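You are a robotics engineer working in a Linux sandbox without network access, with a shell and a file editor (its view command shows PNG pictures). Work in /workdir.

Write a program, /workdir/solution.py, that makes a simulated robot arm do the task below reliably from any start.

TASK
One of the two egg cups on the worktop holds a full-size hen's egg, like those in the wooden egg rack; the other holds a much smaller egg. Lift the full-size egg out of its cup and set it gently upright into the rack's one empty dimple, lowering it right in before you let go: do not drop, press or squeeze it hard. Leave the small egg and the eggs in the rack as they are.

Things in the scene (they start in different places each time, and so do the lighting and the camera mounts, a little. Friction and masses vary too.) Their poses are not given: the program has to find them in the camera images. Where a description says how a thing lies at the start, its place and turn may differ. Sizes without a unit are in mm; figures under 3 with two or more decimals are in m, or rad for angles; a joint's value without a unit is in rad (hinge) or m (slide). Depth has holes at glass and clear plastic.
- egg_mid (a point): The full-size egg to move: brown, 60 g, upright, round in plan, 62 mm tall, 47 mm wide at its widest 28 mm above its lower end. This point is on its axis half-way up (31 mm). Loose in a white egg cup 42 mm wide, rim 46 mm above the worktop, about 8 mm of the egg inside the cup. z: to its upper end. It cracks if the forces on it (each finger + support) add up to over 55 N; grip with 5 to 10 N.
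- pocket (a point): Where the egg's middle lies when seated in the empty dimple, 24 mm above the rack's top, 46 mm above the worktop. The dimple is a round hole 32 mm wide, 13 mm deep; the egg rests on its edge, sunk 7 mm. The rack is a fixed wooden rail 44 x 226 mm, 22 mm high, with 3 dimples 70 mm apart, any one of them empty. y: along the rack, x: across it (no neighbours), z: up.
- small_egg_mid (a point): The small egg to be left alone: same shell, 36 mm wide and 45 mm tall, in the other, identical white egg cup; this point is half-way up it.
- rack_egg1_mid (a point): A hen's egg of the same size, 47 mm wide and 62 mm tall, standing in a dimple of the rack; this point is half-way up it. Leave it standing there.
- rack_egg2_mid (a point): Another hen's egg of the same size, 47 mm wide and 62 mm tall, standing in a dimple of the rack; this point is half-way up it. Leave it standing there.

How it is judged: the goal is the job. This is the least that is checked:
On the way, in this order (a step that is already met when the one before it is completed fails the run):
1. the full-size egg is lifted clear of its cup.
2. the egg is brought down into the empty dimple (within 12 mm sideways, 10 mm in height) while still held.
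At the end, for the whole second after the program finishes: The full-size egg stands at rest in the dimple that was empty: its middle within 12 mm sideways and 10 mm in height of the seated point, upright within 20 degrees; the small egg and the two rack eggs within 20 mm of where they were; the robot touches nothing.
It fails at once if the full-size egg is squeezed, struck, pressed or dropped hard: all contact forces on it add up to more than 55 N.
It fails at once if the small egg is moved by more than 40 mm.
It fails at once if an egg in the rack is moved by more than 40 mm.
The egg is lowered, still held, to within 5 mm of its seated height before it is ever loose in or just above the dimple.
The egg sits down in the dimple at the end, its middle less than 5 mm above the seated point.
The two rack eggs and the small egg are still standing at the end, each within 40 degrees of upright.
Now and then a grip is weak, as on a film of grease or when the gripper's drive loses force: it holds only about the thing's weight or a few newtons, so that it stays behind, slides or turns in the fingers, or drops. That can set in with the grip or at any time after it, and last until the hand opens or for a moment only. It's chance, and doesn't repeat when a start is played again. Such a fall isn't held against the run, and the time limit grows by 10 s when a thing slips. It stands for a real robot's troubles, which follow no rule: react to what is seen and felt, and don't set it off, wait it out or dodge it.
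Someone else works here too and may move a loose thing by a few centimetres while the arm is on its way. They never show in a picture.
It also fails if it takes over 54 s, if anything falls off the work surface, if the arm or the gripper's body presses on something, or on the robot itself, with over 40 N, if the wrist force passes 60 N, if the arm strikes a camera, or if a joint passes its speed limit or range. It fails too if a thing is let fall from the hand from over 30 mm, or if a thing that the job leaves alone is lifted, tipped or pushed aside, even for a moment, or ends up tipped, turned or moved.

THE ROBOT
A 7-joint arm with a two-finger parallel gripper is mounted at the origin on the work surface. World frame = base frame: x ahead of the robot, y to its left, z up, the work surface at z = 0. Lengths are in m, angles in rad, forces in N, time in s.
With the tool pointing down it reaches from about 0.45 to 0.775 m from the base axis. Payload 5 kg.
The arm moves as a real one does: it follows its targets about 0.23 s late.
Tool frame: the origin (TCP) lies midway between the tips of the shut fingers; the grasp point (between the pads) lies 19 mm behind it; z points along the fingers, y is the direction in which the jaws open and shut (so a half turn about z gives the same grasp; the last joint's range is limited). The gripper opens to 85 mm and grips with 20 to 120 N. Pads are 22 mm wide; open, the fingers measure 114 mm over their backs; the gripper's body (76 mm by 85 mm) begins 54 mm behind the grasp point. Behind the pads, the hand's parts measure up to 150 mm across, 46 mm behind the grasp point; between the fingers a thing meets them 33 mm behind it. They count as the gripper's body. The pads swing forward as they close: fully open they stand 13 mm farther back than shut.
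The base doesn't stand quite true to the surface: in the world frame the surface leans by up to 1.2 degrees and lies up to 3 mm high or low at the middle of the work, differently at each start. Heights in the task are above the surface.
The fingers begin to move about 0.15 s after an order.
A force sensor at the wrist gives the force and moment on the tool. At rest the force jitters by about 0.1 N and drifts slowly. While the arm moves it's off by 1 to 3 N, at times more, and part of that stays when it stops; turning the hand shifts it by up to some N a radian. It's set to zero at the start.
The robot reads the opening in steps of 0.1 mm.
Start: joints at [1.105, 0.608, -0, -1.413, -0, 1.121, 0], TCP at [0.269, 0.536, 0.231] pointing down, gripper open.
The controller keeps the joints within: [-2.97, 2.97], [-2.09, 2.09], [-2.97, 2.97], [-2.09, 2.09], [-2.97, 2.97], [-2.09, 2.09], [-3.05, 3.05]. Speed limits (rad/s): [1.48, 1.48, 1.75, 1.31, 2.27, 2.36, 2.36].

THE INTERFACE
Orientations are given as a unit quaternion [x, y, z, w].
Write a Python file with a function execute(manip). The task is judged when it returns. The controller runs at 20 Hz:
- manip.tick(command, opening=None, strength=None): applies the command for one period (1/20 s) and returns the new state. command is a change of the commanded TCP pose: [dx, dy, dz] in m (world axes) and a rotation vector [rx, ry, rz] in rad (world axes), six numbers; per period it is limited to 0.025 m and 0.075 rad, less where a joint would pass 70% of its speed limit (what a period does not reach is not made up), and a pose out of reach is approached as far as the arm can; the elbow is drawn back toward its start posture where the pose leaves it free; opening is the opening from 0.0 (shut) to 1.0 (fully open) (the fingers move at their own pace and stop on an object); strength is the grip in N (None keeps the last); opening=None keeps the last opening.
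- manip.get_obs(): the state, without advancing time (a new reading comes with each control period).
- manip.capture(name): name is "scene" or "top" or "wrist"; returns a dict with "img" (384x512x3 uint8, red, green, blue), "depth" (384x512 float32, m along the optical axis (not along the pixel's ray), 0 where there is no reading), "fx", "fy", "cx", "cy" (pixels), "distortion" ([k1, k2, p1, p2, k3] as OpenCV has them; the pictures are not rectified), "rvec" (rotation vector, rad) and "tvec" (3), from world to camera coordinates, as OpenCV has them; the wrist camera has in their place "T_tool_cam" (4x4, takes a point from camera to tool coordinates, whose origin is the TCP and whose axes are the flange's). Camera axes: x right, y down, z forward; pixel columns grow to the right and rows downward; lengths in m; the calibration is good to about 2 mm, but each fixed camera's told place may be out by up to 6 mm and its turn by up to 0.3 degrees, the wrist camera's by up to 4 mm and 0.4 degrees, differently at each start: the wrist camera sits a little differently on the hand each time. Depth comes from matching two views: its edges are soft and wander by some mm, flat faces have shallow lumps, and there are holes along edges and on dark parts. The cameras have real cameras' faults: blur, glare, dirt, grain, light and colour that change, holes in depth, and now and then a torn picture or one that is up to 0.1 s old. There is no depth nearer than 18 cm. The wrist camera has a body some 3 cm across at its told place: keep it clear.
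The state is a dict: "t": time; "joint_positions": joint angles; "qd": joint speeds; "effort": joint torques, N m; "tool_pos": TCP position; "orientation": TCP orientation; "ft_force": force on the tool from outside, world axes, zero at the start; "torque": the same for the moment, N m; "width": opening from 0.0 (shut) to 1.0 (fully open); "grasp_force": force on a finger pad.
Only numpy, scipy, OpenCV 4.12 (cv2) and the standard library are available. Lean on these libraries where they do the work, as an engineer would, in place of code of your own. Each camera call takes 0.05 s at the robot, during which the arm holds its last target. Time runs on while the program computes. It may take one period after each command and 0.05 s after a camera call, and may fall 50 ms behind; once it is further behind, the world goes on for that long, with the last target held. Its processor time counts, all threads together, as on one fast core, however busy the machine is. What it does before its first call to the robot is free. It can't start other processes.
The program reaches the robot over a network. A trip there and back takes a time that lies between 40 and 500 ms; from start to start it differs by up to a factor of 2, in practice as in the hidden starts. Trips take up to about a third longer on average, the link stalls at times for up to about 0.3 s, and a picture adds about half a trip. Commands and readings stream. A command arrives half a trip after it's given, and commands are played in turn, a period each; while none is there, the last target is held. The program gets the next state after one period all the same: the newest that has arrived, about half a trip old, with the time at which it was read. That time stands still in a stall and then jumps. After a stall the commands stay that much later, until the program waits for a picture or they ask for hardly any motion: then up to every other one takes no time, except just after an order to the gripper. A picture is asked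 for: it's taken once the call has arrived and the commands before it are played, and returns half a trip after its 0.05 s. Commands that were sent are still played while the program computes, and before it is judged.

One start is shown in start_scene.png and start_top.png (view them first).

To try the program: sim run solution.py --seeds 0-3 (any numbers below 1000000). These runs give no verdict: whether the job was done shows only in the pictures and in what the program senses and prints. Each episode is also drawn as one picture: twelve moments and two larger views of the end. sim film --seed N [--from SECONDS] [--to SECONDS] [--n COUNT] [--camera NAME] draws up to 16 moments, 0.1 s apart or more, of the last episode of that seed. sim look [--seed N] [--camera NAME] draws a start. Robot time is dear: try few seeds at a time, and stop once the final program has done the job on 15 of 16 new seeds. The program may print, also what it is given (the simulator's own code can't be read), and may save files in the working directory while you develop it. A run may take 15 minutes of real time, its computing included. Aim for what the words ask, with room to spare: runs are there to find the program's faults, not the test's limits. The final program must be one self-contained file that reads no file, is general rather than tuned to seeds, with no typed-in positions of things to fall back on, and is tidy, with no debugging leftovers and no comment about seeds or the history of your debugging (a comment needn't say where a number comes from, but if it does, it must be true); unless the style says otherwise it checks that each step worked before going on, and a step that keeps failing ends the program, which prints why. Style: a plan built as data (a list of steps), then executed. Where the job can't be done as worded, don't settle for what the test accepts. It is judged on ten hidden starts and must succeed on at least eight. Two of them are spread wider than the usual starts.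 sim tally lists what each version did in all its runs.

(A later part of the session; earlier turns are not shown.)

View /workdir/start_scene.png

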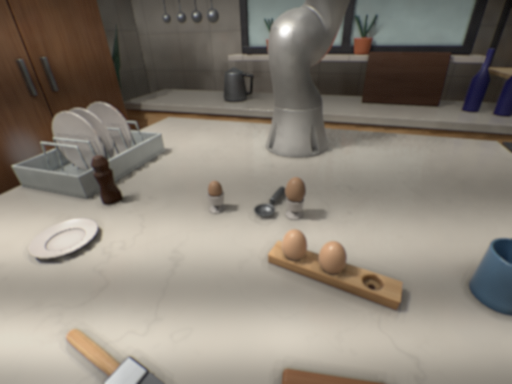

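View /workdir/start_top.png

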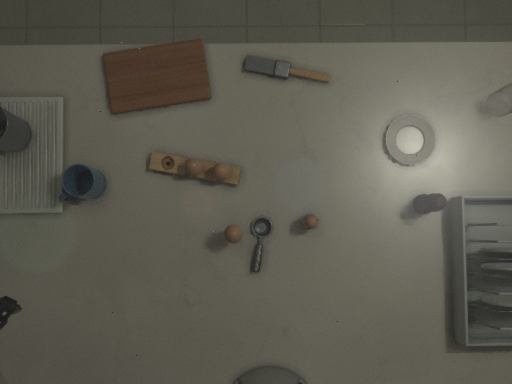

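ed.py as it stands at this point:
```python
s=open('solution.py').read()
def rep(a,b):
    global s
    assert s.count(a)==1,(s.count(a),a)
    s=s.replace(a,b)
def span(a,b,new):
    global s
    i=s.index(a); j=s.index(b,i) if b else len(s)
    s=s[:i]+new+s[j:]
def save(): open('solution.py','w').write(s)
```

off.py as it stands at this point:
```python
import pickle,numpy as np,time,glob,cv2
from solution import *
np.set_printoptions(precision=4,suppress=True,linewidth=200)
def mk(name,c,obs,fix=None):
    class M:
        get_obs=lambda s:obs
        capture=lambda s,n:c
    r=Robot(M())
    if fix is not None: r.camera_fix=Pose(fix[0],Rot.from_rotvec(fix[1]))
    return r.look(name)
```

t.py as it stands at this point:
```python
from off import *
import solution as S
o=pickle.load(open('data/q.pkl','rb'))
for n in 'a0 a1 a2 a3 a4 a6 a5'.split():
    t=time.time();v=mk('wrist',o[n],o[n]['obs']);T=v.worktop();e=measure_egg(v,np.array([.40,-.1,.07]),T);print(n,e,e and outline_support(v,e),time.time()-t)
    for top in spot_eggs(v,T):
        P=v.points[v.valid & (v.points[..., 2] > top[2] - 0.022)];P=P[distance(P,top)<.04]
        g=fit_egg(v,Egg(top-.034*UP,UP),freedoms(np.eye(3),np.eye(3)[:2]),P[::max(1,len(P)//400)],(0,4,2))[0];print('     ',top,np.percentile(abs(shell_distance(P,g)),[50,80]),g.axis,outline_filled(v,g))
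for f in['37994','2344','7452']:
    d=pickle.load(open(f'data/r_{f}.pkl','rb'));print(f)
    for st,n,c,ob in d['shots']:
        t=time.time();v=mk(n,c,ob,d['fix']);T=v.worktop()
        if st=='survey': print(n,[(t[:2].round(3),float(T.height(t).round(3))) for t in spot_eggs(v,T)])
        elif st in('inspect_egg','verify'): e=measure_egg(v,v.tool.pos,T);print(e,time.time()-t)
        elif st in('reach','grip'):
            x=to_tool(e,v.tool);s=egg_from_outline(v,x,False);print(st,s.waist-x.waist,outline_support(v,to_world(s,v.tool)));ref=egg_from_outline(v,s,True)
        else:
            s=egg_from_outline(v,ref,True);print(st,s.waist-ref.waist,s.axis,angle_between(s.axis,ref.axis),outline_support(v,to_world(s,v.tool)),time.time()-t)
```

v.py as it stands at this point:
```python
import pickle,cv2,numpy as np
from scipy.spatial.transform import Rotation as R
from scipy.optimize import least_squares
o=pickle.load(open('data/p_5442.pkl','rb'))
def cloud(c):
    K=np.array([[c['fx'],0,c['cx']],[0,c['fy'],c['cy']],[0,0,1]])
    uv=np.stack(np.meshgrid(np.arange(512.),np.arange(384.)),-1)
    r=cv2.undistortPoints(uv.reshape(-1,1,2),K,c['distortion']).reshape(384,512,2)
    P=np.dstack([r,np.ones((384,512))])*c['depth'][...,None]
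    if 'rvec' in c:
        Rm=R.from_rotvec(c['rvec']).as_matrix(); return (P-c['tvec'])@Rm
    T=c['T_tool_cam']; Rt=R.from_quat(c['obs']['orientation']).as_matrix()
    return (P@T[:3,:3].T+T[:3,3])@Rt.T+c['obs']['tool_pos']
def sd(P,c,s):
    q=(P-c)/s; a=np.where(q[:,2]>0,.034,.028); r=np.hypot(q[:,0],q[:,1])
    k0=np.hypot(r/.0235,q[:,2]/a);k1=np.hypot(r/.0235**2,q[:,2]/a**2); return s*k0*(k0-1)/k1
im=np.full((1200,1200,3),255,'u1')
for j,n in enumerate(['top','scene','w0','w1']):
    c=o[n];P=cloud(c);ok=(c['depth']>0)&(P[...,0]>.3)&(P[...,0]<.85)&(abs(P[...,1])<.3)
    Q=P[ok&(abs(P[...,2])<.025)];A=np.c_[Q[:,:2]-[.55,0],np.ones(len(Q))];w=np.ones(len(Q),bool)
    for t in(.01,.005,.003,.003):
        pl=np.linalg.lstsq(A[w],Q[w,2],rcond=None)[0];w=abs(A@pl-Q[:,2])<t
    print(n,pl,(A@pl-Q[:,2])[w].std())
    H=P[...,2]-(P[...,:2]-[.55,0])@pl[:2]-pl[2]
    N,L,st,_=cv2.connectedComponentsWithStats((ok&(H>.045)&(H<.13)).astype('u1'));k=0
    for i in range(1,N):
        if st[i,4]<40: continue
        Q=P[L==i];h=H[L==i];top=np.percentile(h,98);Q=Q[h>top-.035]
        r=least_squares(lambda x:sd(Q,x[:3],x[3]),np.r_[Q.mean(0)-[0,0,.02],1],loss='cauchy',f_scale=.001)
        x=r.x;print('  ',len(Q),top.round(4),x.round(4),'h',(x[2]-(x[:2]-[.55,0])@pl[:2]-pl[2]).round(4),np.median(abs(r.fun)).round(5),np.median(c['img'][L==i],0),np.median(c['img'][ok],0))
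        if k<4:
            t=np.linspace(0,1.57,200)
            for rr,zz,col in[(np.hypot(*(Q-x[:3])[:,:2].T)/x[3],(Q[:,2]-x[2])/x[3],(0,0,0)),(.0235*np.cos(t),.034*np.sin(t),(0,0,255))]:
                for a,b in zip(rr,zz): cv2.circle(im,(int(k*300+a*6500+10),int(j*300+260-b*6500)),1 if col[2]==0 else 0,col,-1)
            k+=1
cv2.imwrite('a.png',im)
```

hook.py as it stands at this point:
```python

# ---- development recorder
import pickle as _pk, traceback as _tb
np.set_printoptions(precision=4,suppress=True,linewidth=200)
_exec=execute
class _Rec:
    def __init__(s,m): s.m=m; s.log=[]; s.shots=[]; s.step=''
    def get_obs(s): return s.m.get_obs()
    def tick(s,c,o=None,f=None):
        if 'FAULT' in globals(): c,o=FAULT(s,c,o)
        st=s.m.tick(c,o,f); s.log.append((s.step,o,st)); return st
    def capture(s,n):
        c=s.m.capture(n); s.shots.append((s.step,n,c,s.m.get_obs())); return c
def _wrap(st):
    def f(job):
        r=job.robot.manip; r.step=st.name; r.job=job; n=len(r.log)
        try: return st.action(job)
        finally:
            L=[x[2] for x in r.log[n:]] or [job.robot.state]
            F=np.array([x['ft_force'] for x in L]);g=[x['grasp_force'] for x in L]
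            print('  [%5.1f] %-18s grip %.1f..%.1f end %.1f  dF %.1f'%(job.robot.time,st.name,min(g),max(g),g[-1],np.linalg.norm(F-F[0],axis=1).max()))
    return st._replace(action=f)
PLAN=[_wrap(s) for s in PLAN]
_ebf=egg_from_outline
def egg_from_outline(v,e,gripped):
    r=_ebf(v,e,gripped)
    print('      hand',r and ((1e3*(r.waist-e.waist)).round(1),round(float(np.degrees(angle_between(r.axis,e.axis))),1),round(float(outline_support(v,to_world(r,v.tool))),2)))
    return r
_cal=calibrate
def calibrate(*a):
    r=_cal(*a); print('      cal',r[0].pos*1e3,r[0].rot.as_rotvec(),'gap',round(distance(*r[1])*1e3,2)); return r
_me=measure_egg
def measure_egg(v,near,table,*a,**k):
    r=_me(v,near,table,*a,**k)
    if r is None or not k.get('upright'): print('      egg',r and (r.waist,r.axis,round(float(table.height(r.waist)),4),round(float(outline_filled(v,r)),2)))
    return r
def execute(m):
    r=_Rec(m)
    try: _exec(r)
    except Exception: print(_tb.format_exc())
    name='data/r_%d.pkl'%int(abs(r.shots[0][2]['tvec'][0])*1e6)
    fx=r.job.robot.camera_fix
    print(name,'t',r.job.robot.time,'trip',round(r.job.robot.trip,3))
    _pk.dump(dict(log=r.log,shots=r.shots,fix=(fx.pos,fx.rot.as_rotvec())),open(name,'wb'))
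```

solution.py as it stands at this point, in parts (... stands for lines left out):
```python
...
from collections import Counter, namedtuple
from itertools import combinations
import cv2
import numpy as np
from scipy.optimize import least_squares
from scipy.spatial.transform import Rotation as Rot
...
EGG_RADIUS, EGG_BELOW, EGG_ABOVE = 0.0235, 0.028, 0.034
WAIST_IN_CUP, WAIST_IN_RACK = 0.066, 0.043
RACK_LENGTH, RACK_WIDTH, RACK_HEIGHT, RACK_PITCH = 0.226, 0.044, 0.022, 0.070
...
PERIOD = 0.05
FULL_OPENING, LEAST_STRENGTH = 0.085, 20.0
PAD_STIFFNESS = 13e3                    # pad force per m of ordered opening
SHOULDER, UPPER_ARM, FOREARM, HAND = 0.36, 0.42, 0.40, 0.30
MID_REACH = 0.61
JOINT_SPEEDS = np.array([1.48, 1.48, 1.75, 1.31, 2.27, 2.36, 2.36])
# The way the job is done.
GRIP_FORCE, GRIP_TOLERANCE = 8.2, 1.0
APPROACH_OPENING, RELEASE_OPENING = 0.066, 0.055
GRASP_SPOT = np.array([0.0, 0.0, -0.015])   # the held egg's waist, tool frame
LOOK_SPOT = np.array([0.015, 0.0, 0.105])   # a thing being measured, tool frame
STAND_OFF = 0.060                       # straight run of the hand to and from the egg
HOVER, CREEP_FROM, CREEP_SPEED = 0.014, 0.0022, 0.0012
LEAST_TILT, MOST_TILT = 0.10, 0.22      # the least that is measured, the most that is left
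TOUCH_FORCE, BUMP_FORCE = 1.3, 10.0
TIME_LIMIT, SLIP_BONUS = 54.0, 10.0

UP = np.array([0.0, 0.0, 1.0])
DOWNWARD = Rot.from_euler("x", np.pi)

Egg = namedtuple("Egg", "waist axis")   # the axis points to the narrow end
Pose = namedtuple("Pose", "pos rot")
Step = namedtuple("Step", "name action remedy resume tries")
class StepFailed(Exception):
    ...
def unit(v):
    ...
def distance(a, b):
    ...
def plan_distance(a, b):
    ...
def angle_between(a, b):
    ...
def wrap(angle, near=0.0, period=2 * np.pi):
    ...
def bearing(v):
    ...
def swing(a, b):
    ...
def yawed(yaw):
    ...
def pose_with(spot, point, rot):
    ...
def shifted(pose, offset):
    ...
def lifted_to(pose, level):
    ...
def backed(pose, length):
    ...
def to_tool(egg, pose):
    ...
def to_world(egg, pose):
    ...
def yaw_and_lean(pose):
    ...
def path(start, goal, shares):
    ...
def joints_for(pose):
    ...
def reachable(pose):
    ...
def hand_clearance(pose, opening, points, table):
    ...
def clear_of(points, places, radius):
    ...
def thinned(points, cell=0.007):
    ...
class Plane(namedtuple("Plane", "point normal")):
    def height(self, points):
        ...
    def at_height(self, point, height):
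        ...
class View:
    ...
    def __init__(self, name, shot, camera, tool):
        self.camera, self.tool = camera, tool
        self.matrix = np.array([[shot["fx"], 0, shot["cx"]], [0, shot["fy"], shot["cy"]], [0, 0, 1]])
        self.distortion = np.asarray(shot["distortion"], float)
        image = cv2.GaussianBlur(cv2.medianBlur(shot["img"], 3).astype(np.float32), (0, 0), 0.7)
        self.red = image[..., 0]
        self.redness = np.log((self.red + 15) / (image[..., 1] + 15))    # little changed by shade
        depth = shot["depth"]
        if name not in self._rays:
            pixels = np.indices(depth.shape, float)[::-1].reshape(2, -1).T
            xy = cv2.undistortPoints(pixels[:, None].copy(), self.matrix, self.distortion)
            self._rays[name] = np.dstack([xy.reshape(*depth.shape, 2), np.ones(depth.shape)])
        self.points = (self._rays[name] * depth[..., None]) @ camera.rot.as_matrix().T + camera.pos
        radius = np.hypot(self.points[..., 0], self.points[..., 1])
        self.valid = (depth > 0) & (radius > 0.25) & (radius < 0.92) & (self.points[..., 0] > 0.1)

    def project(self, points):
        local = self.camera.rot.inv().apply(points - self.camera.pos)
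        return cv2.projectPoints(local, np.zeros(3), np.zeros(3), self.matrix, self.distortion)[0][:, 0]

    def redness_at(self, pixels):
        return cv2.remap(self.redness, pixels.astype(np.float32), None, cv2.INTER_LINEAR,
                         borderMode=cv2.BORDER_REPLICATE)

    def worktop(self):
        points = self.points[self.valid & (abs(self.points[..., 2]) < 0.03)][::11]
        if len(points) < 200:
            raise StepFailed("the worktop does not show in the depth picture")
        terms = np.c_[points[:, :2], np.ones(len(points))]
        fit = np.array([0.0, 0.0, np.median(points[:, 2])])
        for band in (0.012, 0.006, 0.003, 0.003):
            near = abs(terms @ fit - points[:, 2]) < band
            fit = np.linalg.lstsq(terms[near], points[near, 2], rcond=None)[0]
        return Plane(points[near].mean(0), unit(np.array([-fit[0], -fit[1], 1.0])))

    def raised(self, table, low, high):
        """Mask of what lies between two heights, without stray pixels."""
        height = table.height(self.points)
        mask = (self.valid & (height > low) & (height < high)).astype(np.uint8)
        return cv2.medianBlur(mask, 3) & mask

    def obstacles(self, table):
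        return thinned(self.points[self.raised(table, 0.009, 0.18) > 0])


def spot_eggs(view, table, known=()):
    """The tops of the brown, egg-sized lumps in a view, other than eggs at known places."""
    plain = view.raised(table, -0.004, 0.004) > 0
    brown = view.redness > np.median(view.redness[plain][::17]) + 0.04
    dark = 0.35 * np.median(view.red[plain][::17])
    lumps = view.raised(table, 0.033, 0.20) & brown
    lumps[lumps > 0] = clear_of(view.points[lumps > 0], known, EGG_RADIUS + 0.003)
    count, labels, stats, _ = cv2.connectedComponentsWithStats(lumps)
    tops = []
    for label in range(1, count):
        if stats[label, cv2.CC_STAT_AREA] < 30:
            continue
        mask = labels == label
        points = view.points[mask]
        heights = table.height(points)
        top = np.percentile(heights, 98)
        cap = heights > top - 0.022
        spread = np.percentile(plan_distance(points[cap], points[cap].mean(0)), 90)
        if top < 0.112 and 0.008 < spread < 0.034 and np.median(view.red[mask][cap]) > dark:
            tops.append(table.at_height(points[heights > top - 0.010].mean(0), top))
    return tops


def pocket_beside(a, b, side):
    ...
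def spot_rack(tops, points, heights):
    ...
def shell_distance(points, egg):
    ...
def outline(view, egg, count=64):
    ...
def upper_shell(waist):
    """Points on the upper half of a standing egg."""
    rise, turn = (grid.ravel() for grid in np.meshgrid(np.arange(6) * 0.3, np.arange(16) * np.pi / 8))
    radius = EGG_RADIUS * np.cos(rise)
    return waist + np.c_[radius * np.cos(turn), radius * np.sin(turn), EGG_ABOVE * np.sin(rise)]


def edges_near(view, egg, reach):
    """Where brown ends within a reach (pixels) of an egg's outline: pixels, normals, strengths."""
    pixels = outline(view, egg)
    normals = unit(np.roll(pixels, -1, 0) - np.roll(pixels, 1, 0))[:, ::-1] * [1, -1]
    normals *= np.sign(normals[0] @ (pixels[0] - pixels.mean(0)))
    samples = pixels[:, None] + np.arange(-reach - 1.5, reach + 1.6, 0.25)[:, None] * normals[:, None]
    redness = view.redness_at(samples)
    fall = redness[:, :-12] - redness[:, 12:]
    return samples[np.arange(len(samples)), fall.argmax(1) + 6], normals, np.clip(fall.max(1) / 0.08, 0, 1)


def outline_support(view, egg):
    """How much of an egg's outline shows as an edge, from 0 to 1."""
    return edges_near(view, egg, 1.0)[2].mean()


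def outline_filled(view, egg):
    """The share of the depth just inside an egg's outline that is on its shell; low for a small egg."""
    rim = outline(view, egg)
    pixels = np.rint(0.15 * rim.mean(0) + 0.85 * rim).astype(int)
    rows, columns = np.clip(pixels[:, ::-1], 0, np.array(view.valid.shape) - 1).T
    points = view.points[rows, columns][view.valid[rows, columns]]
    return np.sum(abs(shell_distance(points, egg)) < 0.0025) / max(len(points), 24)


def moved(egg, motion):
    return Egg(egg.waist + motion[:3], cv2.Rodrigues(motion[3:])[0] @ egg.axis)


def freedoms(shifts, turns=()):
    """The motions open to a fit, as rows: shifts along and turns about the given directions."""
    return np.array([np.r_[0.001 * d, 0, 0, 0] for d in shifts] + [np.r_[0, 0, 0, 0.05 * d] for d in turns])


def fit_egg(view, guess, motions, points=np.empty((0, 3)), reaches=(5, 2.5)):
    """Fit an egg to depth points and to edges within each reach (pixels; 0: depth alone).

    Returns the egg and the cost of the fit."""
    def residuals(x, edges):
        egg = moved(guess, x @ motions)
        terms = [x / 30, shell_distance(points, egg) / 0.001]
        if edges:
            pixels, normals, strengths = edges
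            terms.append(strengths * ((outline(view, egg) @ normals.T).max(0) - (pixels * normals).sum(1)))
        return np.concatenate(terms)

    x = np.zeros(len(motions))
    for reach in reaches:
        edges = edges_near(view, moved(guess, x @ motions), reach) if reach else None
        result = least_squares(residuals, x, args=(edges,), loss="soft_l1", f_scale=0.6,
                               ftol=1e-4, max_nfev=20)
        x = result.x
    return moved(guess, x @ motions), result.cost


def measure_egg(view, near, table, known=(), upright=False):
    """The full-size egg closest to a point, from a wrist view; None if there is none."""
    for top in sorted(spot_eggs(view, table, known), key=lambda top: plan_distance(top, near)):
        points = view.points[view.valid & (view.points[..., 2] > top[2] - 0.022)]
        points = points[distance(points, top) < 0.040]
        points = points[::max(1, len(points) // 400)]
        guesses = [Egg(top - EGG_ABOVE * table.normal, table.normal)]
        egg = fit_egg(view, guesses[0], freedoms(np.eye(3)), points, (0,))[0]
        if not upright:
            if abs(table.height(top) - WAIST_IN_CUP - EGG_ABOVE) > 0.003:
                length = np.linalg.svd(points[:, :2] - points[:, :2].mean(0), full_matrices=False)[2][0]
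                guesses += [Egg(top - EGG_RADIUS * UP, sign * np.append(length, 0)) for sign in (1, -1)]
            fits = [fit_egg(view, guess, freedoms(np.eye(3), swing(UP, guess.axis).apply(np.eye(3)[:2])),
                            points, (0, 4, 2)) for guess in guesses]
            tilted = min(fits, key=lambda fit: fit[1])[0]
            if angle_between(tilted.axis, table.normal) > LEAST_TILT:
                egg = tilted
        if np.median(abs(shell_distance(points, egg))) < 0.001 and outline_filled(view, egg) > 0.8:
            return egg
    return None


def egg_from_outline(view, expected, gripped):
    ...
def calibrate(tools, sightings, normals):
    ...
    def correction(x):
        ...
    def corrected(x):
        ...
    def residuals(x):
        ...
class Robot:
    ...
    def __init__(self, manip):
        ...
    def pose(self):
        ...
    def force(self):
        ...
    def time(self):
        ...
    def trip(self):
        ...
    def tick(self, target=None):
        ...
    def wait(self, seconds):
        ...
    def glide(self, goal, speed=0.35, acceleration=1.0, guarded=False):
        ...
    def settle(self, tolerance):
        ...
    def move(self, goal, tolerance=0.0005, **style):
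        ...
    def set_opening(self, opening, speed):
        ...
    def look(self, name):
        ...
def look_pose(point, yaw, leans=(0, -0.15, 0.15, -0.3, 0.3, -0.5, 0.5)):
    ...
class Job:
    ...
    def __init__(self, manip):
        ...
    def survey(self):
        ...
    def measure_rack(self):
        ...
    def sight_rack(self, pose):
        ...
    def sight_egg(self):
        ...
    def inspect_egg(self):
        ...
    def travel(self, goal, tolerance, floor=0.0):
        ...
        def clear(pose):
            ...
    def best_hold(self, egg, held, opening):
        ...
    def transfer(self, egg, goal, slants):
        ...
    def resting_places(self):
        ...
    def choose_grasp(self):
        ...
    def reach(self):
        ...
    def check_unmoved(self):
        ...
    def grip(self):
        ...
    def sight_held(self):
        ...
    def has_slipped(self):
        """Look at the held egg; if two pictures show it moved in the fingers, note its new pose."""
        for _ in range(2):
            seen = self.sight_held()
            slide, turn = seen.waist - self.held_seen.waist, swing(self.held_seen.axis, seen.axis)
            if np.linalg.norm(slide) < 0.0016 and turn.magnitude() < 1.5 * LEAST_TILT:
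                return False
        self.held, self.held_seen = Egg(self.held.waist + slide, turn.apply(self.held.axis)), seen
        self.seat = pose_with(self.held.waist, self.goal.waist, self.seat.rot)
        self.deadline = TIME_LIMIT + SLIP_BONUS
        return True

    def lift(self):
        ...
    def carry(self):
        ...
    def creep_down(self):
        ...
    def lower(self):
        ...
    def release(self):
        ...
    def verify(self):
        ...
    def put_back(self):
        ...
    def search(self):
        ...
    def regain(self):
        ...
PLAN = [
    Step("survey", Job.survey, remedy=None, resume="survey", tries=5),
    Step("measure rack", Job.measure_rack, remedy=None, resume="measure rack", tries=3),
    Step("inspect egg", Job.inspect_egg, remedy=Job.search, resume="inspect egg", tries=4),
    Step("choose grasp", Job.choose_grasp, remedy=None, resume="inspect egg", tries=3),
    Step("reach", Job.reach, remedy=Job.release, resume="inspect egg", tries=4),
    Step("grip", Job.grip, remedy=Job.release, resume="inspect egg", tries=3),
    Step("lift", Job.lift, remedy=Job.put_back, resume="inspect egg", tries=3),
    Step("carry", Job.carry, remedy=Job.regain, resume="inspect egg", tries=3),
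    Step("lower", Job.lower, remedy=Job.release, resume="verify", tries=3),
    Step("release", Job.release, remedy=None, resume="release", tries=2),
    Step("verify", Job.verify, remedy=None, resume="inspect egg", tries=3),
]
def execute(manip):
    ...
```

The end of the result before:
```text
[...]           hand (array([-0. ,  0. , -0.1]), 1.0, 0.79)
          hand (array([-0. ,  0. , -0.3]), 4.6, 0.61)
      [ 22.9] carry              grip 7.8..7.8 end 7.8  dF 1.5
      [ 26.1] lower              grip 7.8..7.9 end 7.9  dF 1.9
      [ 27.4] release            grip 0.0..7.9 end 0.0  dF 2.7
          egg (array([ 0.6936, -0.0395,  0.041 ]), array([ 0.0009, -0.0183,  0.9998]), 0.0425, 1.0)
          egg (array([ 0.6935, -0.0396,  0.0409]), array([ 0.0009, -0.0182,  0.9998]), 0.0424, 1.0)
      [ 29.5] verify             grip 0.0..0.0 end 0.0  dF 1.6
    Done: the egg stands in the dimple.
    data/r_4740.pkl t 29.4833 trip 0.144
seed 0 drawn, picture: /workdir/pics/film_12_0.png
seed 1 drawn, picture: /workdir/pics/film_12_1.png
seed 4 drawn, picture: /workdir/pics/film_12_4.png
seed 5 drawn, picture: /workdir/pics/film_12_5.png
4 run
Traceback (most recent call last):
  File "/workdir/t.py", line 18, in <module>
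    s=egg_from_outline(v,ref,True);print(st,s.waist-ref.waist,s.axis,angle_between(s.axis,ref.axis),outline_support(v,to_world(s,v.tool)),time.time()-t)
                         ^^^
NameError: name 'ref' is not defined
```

```bash
cd /workdir; cat > e3.py <<'EOF'
from ed import *
rep('''        self.red = image[..., 0]
        self.redness = np.log((self.red + 15) / (image[..., 1] + 15))    # little changed by shade
''','''        self.red, self.tone = image[..., 0], np.log(image + 15)
        self.redness = self.tone[..., 0] - self.tone[..., 1]    # little changed by shade
''')
span("    def redness_at(","    def worktop",'''    def tone_at(self, pixels):
        return cv2.remap(self.tone, pixels.astype(np.float32), None, cv2.INTER_LINEAR,
                         borderMode=cv2.BORDER_REPLICATE)

''')
span("def edges_near(","def outline_filled",'''def edges_near(view, egg, reach, sharp=False):
    """Edges within a reach (pixels) of an egg's outline: their pixels, normals and strengths.

    Where the brown ends is the surer sign of an egg; any sharp change of tone is the more exact."""
    pixels = outline(view, egg)
    normals = unit(np.roll(pixels, -1, 0) - np.roll(pixels, 1, 0))[:, ::-1] * [1, -1]
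    normals *= np.sign(normals[0] @ (pixels[0] - pixels.mean(0)))
    samples = pixels[:, None] + np.arange(-reach - 1.5, reach + 1.6, 0.25)[:, None] * normals[:, None]
    tone = view.tone_at(samples)
    if sharp:
        change = distance(tone[:, 3:-9], tone[:, 9:-3]) / 0.15
    else:
        change = (tone[:, :-12] - tone[:, 12:]) @ [1, -1, 0] / 0.06
    return samples[np.arange(len(samples)), change.argmax(1) + 6], normals, np.clip(change.max(1), 0, 1)


def outline_support(view, egg):
    """How much of an egg's outline has brown inside and not outside, from 0 to 1."""
    return edges_near(view, egg, 1.5)[2].mean()


''')
rep("reaches=(5, 2.5)","reaches=(5, 3, 2)")
rep("edges_near(view, moved(guess, x @ motions), reach) if","edges_near(view, moved(guess, x @ motions), reach, sharp=reach < 4) if")
rep('''        if np.median(abs(shell_distance(points, egg))) < 0.001 and outline_filled(view, egg) > 0.8:
''','''        if (np.median(abs(shell_distance(points, egg))) < 0.001 and outline_filled(view, egg) > 0.8
                and (upright or outline_support(view, egg) > 0.45)):
''')
save()
EOF
cat > t.py <<'E'
from off import *
import sys
if len(sys.argv)>1:
  o=pickle.load(open('data/q.pkl','rb'))
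  for n in 'a0 a1 a2 a3 a4 a6 a5'.split():
    v=mk('wrist',o[n],o[n]['obs']);T=v.worktop();e=measure_egg(v,np.array([.40,-.1,.07]),T);print(n,e,e and outline_support(v,e))
for f in sorted(glob.glob('data/r_*')):
    d=pickle.load(open(f,'rb'));out=[]
    for st,n,c,ob in d['shots'][2:]:
        v=mk(n,c,ob,d['fix'])
        if st[:4] in('insp','veri'): e=measure_egg(v,v.tool.pos,v.worktop());out.append('%s %.2f'%(st[0],outline_support(v,e) if e else -1))
        elif st in('reach','grip'):
            x=to_tool(e,v.tool);s=egg_from_outline(v,x,False);out.append('z%.1f'%(1e3*(s.waist-x.waist)[2]));ref=egg_from_outline(v,s,True)
        elif st in('lift','carry'):
            s=egg_from_outline(v,ref,True);out.append('(%.1f %.1f %.2f)'%(1e3*(s.waist-ref.waist)[2],57*angle_between(s.axis,ref.axis),outline_support(v,to_world(s,v.tool))))
    print(f,*out)
E
python3 t.py; python3 e3.py; python3 t.py 1
```

```text
data/r_16467.pkl i 0.93 i 0.93 z7.7 z6.4 z4.8 z5.0 (0.0 0.7 0.86) (-1.5 4.4 0.71) (-1.6 8.0 0.61) v 0.38 v 0.38
data/r_2344.pkl i 0.91 z6.6 z2.7 z2.0 (0.3 0.9 0.81) (0.7 0.2 0.75) (0.8 0.1 0.71) v 0.41
data/r_37994.pkl i 0.91 z4.4 z1.4 z1.1 (-0.1 0.8 0.76) (-0.1 0.8 0.65) (0.1 0.8 0.64) v 0.48
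data/r_4740.pkl i 0.97 i 0.97 z6.4 z3.0 z2.3 z2.0 (-0.4 1.3 0.85) (-0.2 1.3 0.79) (-0.3 4.1 0.61) v 0.46 v 0.46
data/r_5442.pkl i 0.98 i 0.98 z5.0 z3.3 z2.4 z2.6 (0.0 0.1 0.87) (-0.1 0.6 0.79) (1.2 0.6 0.63) v 0.45 v 0.44
data/r_7452.pkl i 0.86 i 0.86 z6.7 z4.9 z3.5 z3.7 (0.4 1.7 0.73) (0.3 2.5 0.58) (0.4 4.6 0.50) v 0.43 v 0.42
a0 Egg(waist=array([0.4398, 0.0376, 0.0718]), axis=array([-0.0016, -0.006 ,  1.    ])) 1.0
a1 Egg(waist=array([0.4387, 0.0371, 0.0718]), axis=array([ 0.0067, -0.0094,  0.9999])) 1.0
a2 Egg(waist=array([0.4379, 0.0385, 0.0716]), axis=array([ 0.0036, -0.0175,  0.9998])) 1.0
a3 Egg(waist=array([0.4384, 0.0365, 0.0717]), axis=array([ 0.0046, -0.0097,  0.9999])) 1.0
a4 Egg(waist=array([0.4383, 0.0377, 0.0719]), axis=array([ 0.0077, -0.0092,  0.9999])) 0.9999526739120483
a6 Egg(waist=array([0.4376, 0.0371, 0.0724]), axis=array([ 0.0067, -0.0091,  0.9999])) 1.0
a5 Egg(waist=array([0.4385, 0.0372, 0.0719]), axis=array([ 0.0065, -0.0099,  0.9999])) 1.0
data/r_16467.pkl i 1.00 i 1.00 z3.3 z4.2 z2.3 z2.6 (0.0 0.8 0.97) (-0.1 0.8 0.80) (0.1 1.2 0.70) v 0.48 v 0.48
data/r_2344.pkl i 0.99 z3.2 z1.6 z1.2 (0.1 0.2 0.92) (-0.5 4.0 0.82) (0.2 1.4 0.77) v 0.55
data/r_37994.pkl i 1.00 z1.4 z0.3 z-0.3 (-0.8 3.8 0.89) (-1.1 5.4 0.77) (-0.7 3.9 0.75) v 0.63
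data/r_4740.pkl i 1.00 i 1.00 z2.3 z1.5 z1.1 z1.1 (-0.2 0.8 0.96) (-0.2 1.9 0.84) (-0.1 0.9 0.65) v 0.62 v 0.61
data/r_5442.pkl i 1.00 i 1.00 z2.5 z2.3 z1.8 z1.9 (0.0 0.2 0.98) (-0.1 0.8 0.88) (0.4 4.0 0.74) v 0.55 v 0.52
data/r_7452.pkl i 0.96 i 0.96 z3.9 z2.3 z1.9 z1.9 (-0.0 0.3 0.86) (-0.5 0.2 0.66) (0.3 6.8 0.60) v 0.54 v 0.55
```

```bash
cd /workdir; cat > e4.py <<'EOF'
from ed import *
rep('''        if (np.median(abs(shell_distance(points, egg))) < 0.001 and outline_filled(view, egg) > 0.8
                and (upright or outline_support(view, egg) > 0.45)):
''','''        if np.median(abs(shell_distance(points, egg))) < 0.001 and outline_filled(view, table, egg) > 0.8:
''')
span("def outline_filled(","def moved(",'''def outline_filled(view, table, egg):
    """The share of a ring just inside an egg's outline that shows its shell; low for a small egg."""
    rim = outline(view, egg)
    pixels = np.rint(0.15 * rim.mean(0) + 0.85 * rim).astype(int)
    ring = tuple(np.clip(pixels[:, ::-1], 0, np.array(view.valid.shape) - 1).T)
    off_shell = view.valid[ring] & (abs(shell_distance(view.points[ring], egg)) > 0.0025)
    return np.mean(view.brown(table)[ring] & ~off_shell)


''')
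span("    plain = view.raised(table, -0.004","    lumps[lumps",'''    lumps = view.raised(table, 0.033, 0.20) & view.brown(table)
    dark = 0.35 * np.median(view.red[view.valid][::17])
''')
rep('''    def obstacles(''','''    def brown(self, table):
        """Mask of what is redder than the worktop."""
        bare = abs(table.height(self.points[::4, ::4])) < 0.004
        return self.redness > np.median(self.redness[::4, ::4][bare]) + 0.04

    def obstacles(''')
rep('''        points = view.points[view.valid & (view.points[..., 2] > top[2] - 0.022)]
''','''        if plan_distance(top, near) > 0.13:
            break
        points = view.points[view.valid & (view.points[..., 2] > top[2] - 0.022)]
''')
rep("if np.linalg.norm(slide) < 0.0016 and turn.magnitude() < 1.5 * LEAST_TILT:","if self.robot.pose.rot.apply(slide)[2] > -0.0015 and turn.magnitude() < 2 * LEAST_TILT:")
rep("0.10, 0.22 ","0.10, 0.25 ")
save()
EOF
python3 e4.py; sed -i 's/outline_filled(v,r)/outline_filled(v,table,r)/' hook.py
cat > t2.py <<'E'
from off import *
import solution as S
f0=S.outline_filled
def f(v,T,e):
    r=f0(v,T,e);print('  %.3f,%.3f h%.0f t%.0f:%.2f'%(*e.waist[:2],1e3*T.height(e.waist),57*angle_between(e.axis,UP),r),end='');return 0
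S.outline_filled=f
o=pickle.load(open('data/q.pkl','rb'));p=pickle.load(open('data/p_5442.pkl','rb'));o.update(p)
for n in 'a0 a1 a2 a3 a4 a6 a5 w0 w1'.split():
    v=mk('wrist',o[n],o[n]['obs']);measure_egg(v,np.array([.42,-.03,.07]),v.worktop());print()
E
python3 t2.py; cat solution.py hook.py > dev.py; sim run dev.py --seeds 6-13 > o.txt; grep -E "^seed.*ran|peaks|failed|Stopped|Done|Error|data/" o.txt
```

```text
  0.440,0.038 h66 t0:1.00  0.410,-0.114 h46 t28:0.33
  0.402,-0.117 h47 t40:0.42  0.439,0.037 h66 t1:1.00
  0.438,0.038 h66 t1:1.00  0.397,-0.111 h47 t30:0.34
  0.438,0.037 h66 t1:1.00
  0.402,-0.117 h49 t45:0.39  0.438,0.038 h66 t1:1.00
  0.438,0.037 h66 t1:1.00
  0.406,-0.111 h31 t26:0.28  0.439,0.037 h66 t1:1.00
  0.438,0.037 h66 t1:0.94  0.401,-0.115 h46 t32:0.48
  0.439,0.037 h66 t5:0.95  0.396,-0.111 h46 t32:0.48
seed 6: ran (32.68 s, 0.66 s of it while the program computed)
  peaks (forces smoothed over 0.04 s; joint_speed as a share of its limit): {'wrist_N': 2.24, 'joint_speed': 0.47}
    Done: the egg stands in the dimple.
    data/r_9888.pkl t 31.15 trip 0.15
seed 7: ran (29.85 s, 0.88 s of it while the program computed)
  peaks (forces smoothed over 0.04 s; joint_speed as a share of its limit): {'wrist_N': 2.2, 'joint_speed': 0.53}
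    Done: the egg stands in the dimple.
    data/r_13560.pkl t 28.3 trip 0.139
seed 8: ran (30.57 s, 0.64 s of it while the program computed)
  peaks (forces smoothed over 0.04 s; joint_speed as a share of its limit): {'wrist_N': 2.65, 'joint_speed': 0.48}
    Done: the egg stands in the dimple.
    data/r_971.pkl t 29.05 trip 0.122
seed 9: ran (29.86 s, 0.88 s of it while the program computed)
  peaks (forces smoothed over 0.04 s; joint_speed as a share of its limit): {'wrist_N': 2.54, 'joint_speed': 0.49}
    Done: the egg stands in the dimple.
    data/r_16686.pkl t 28.3167 trip 0.122
seed 10: ran (28.94 s, 0.53 s of it while the program computed)
  peaks (forces smoothed over 0.04 s; joint_speed as a share of its limit): {'wrist_N': 2.13, 'joint_speed': 0.46}
    Done: the egg stands in the dimple.
    data/r_56650.pkl t 27.45 trip 0.111
seed 11: ran (28.16 s, 0.71 s of it while the program computed)
  peaks (forces smoothed over 0.04 s; joint_speed as a share of its limit): {'wrist_N': 2.24, 'joint_speed': 0.51}
    Done: the egg stands in the dimple.
    data/r_31586.pkl t 26.65 trip 0.106
seed 12: ran (26.39 s, 0.66 s of it while the program computed)
  peaks (forces smoothed over 0.04 s; joint_speed as a share of its limit): {'wrist_N': 1.76, 'joint_speed': 0.47}
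    Done: the egg stands in the dimple.
    data/r_19432.pkl t 24.8667 trip 0.078
seed 13: ran (30.75 s, 0.79 s of it while the program computed)
  peaks (forces smoothed over 0.04 s; joint_speed as a share of its limit): {'wrist_N': 3.46, 'joint_speed': 0.47}
    Done: the egg stands in the dimple.
    data/r_34646.pkl t 29.2083 trip 0.15
```

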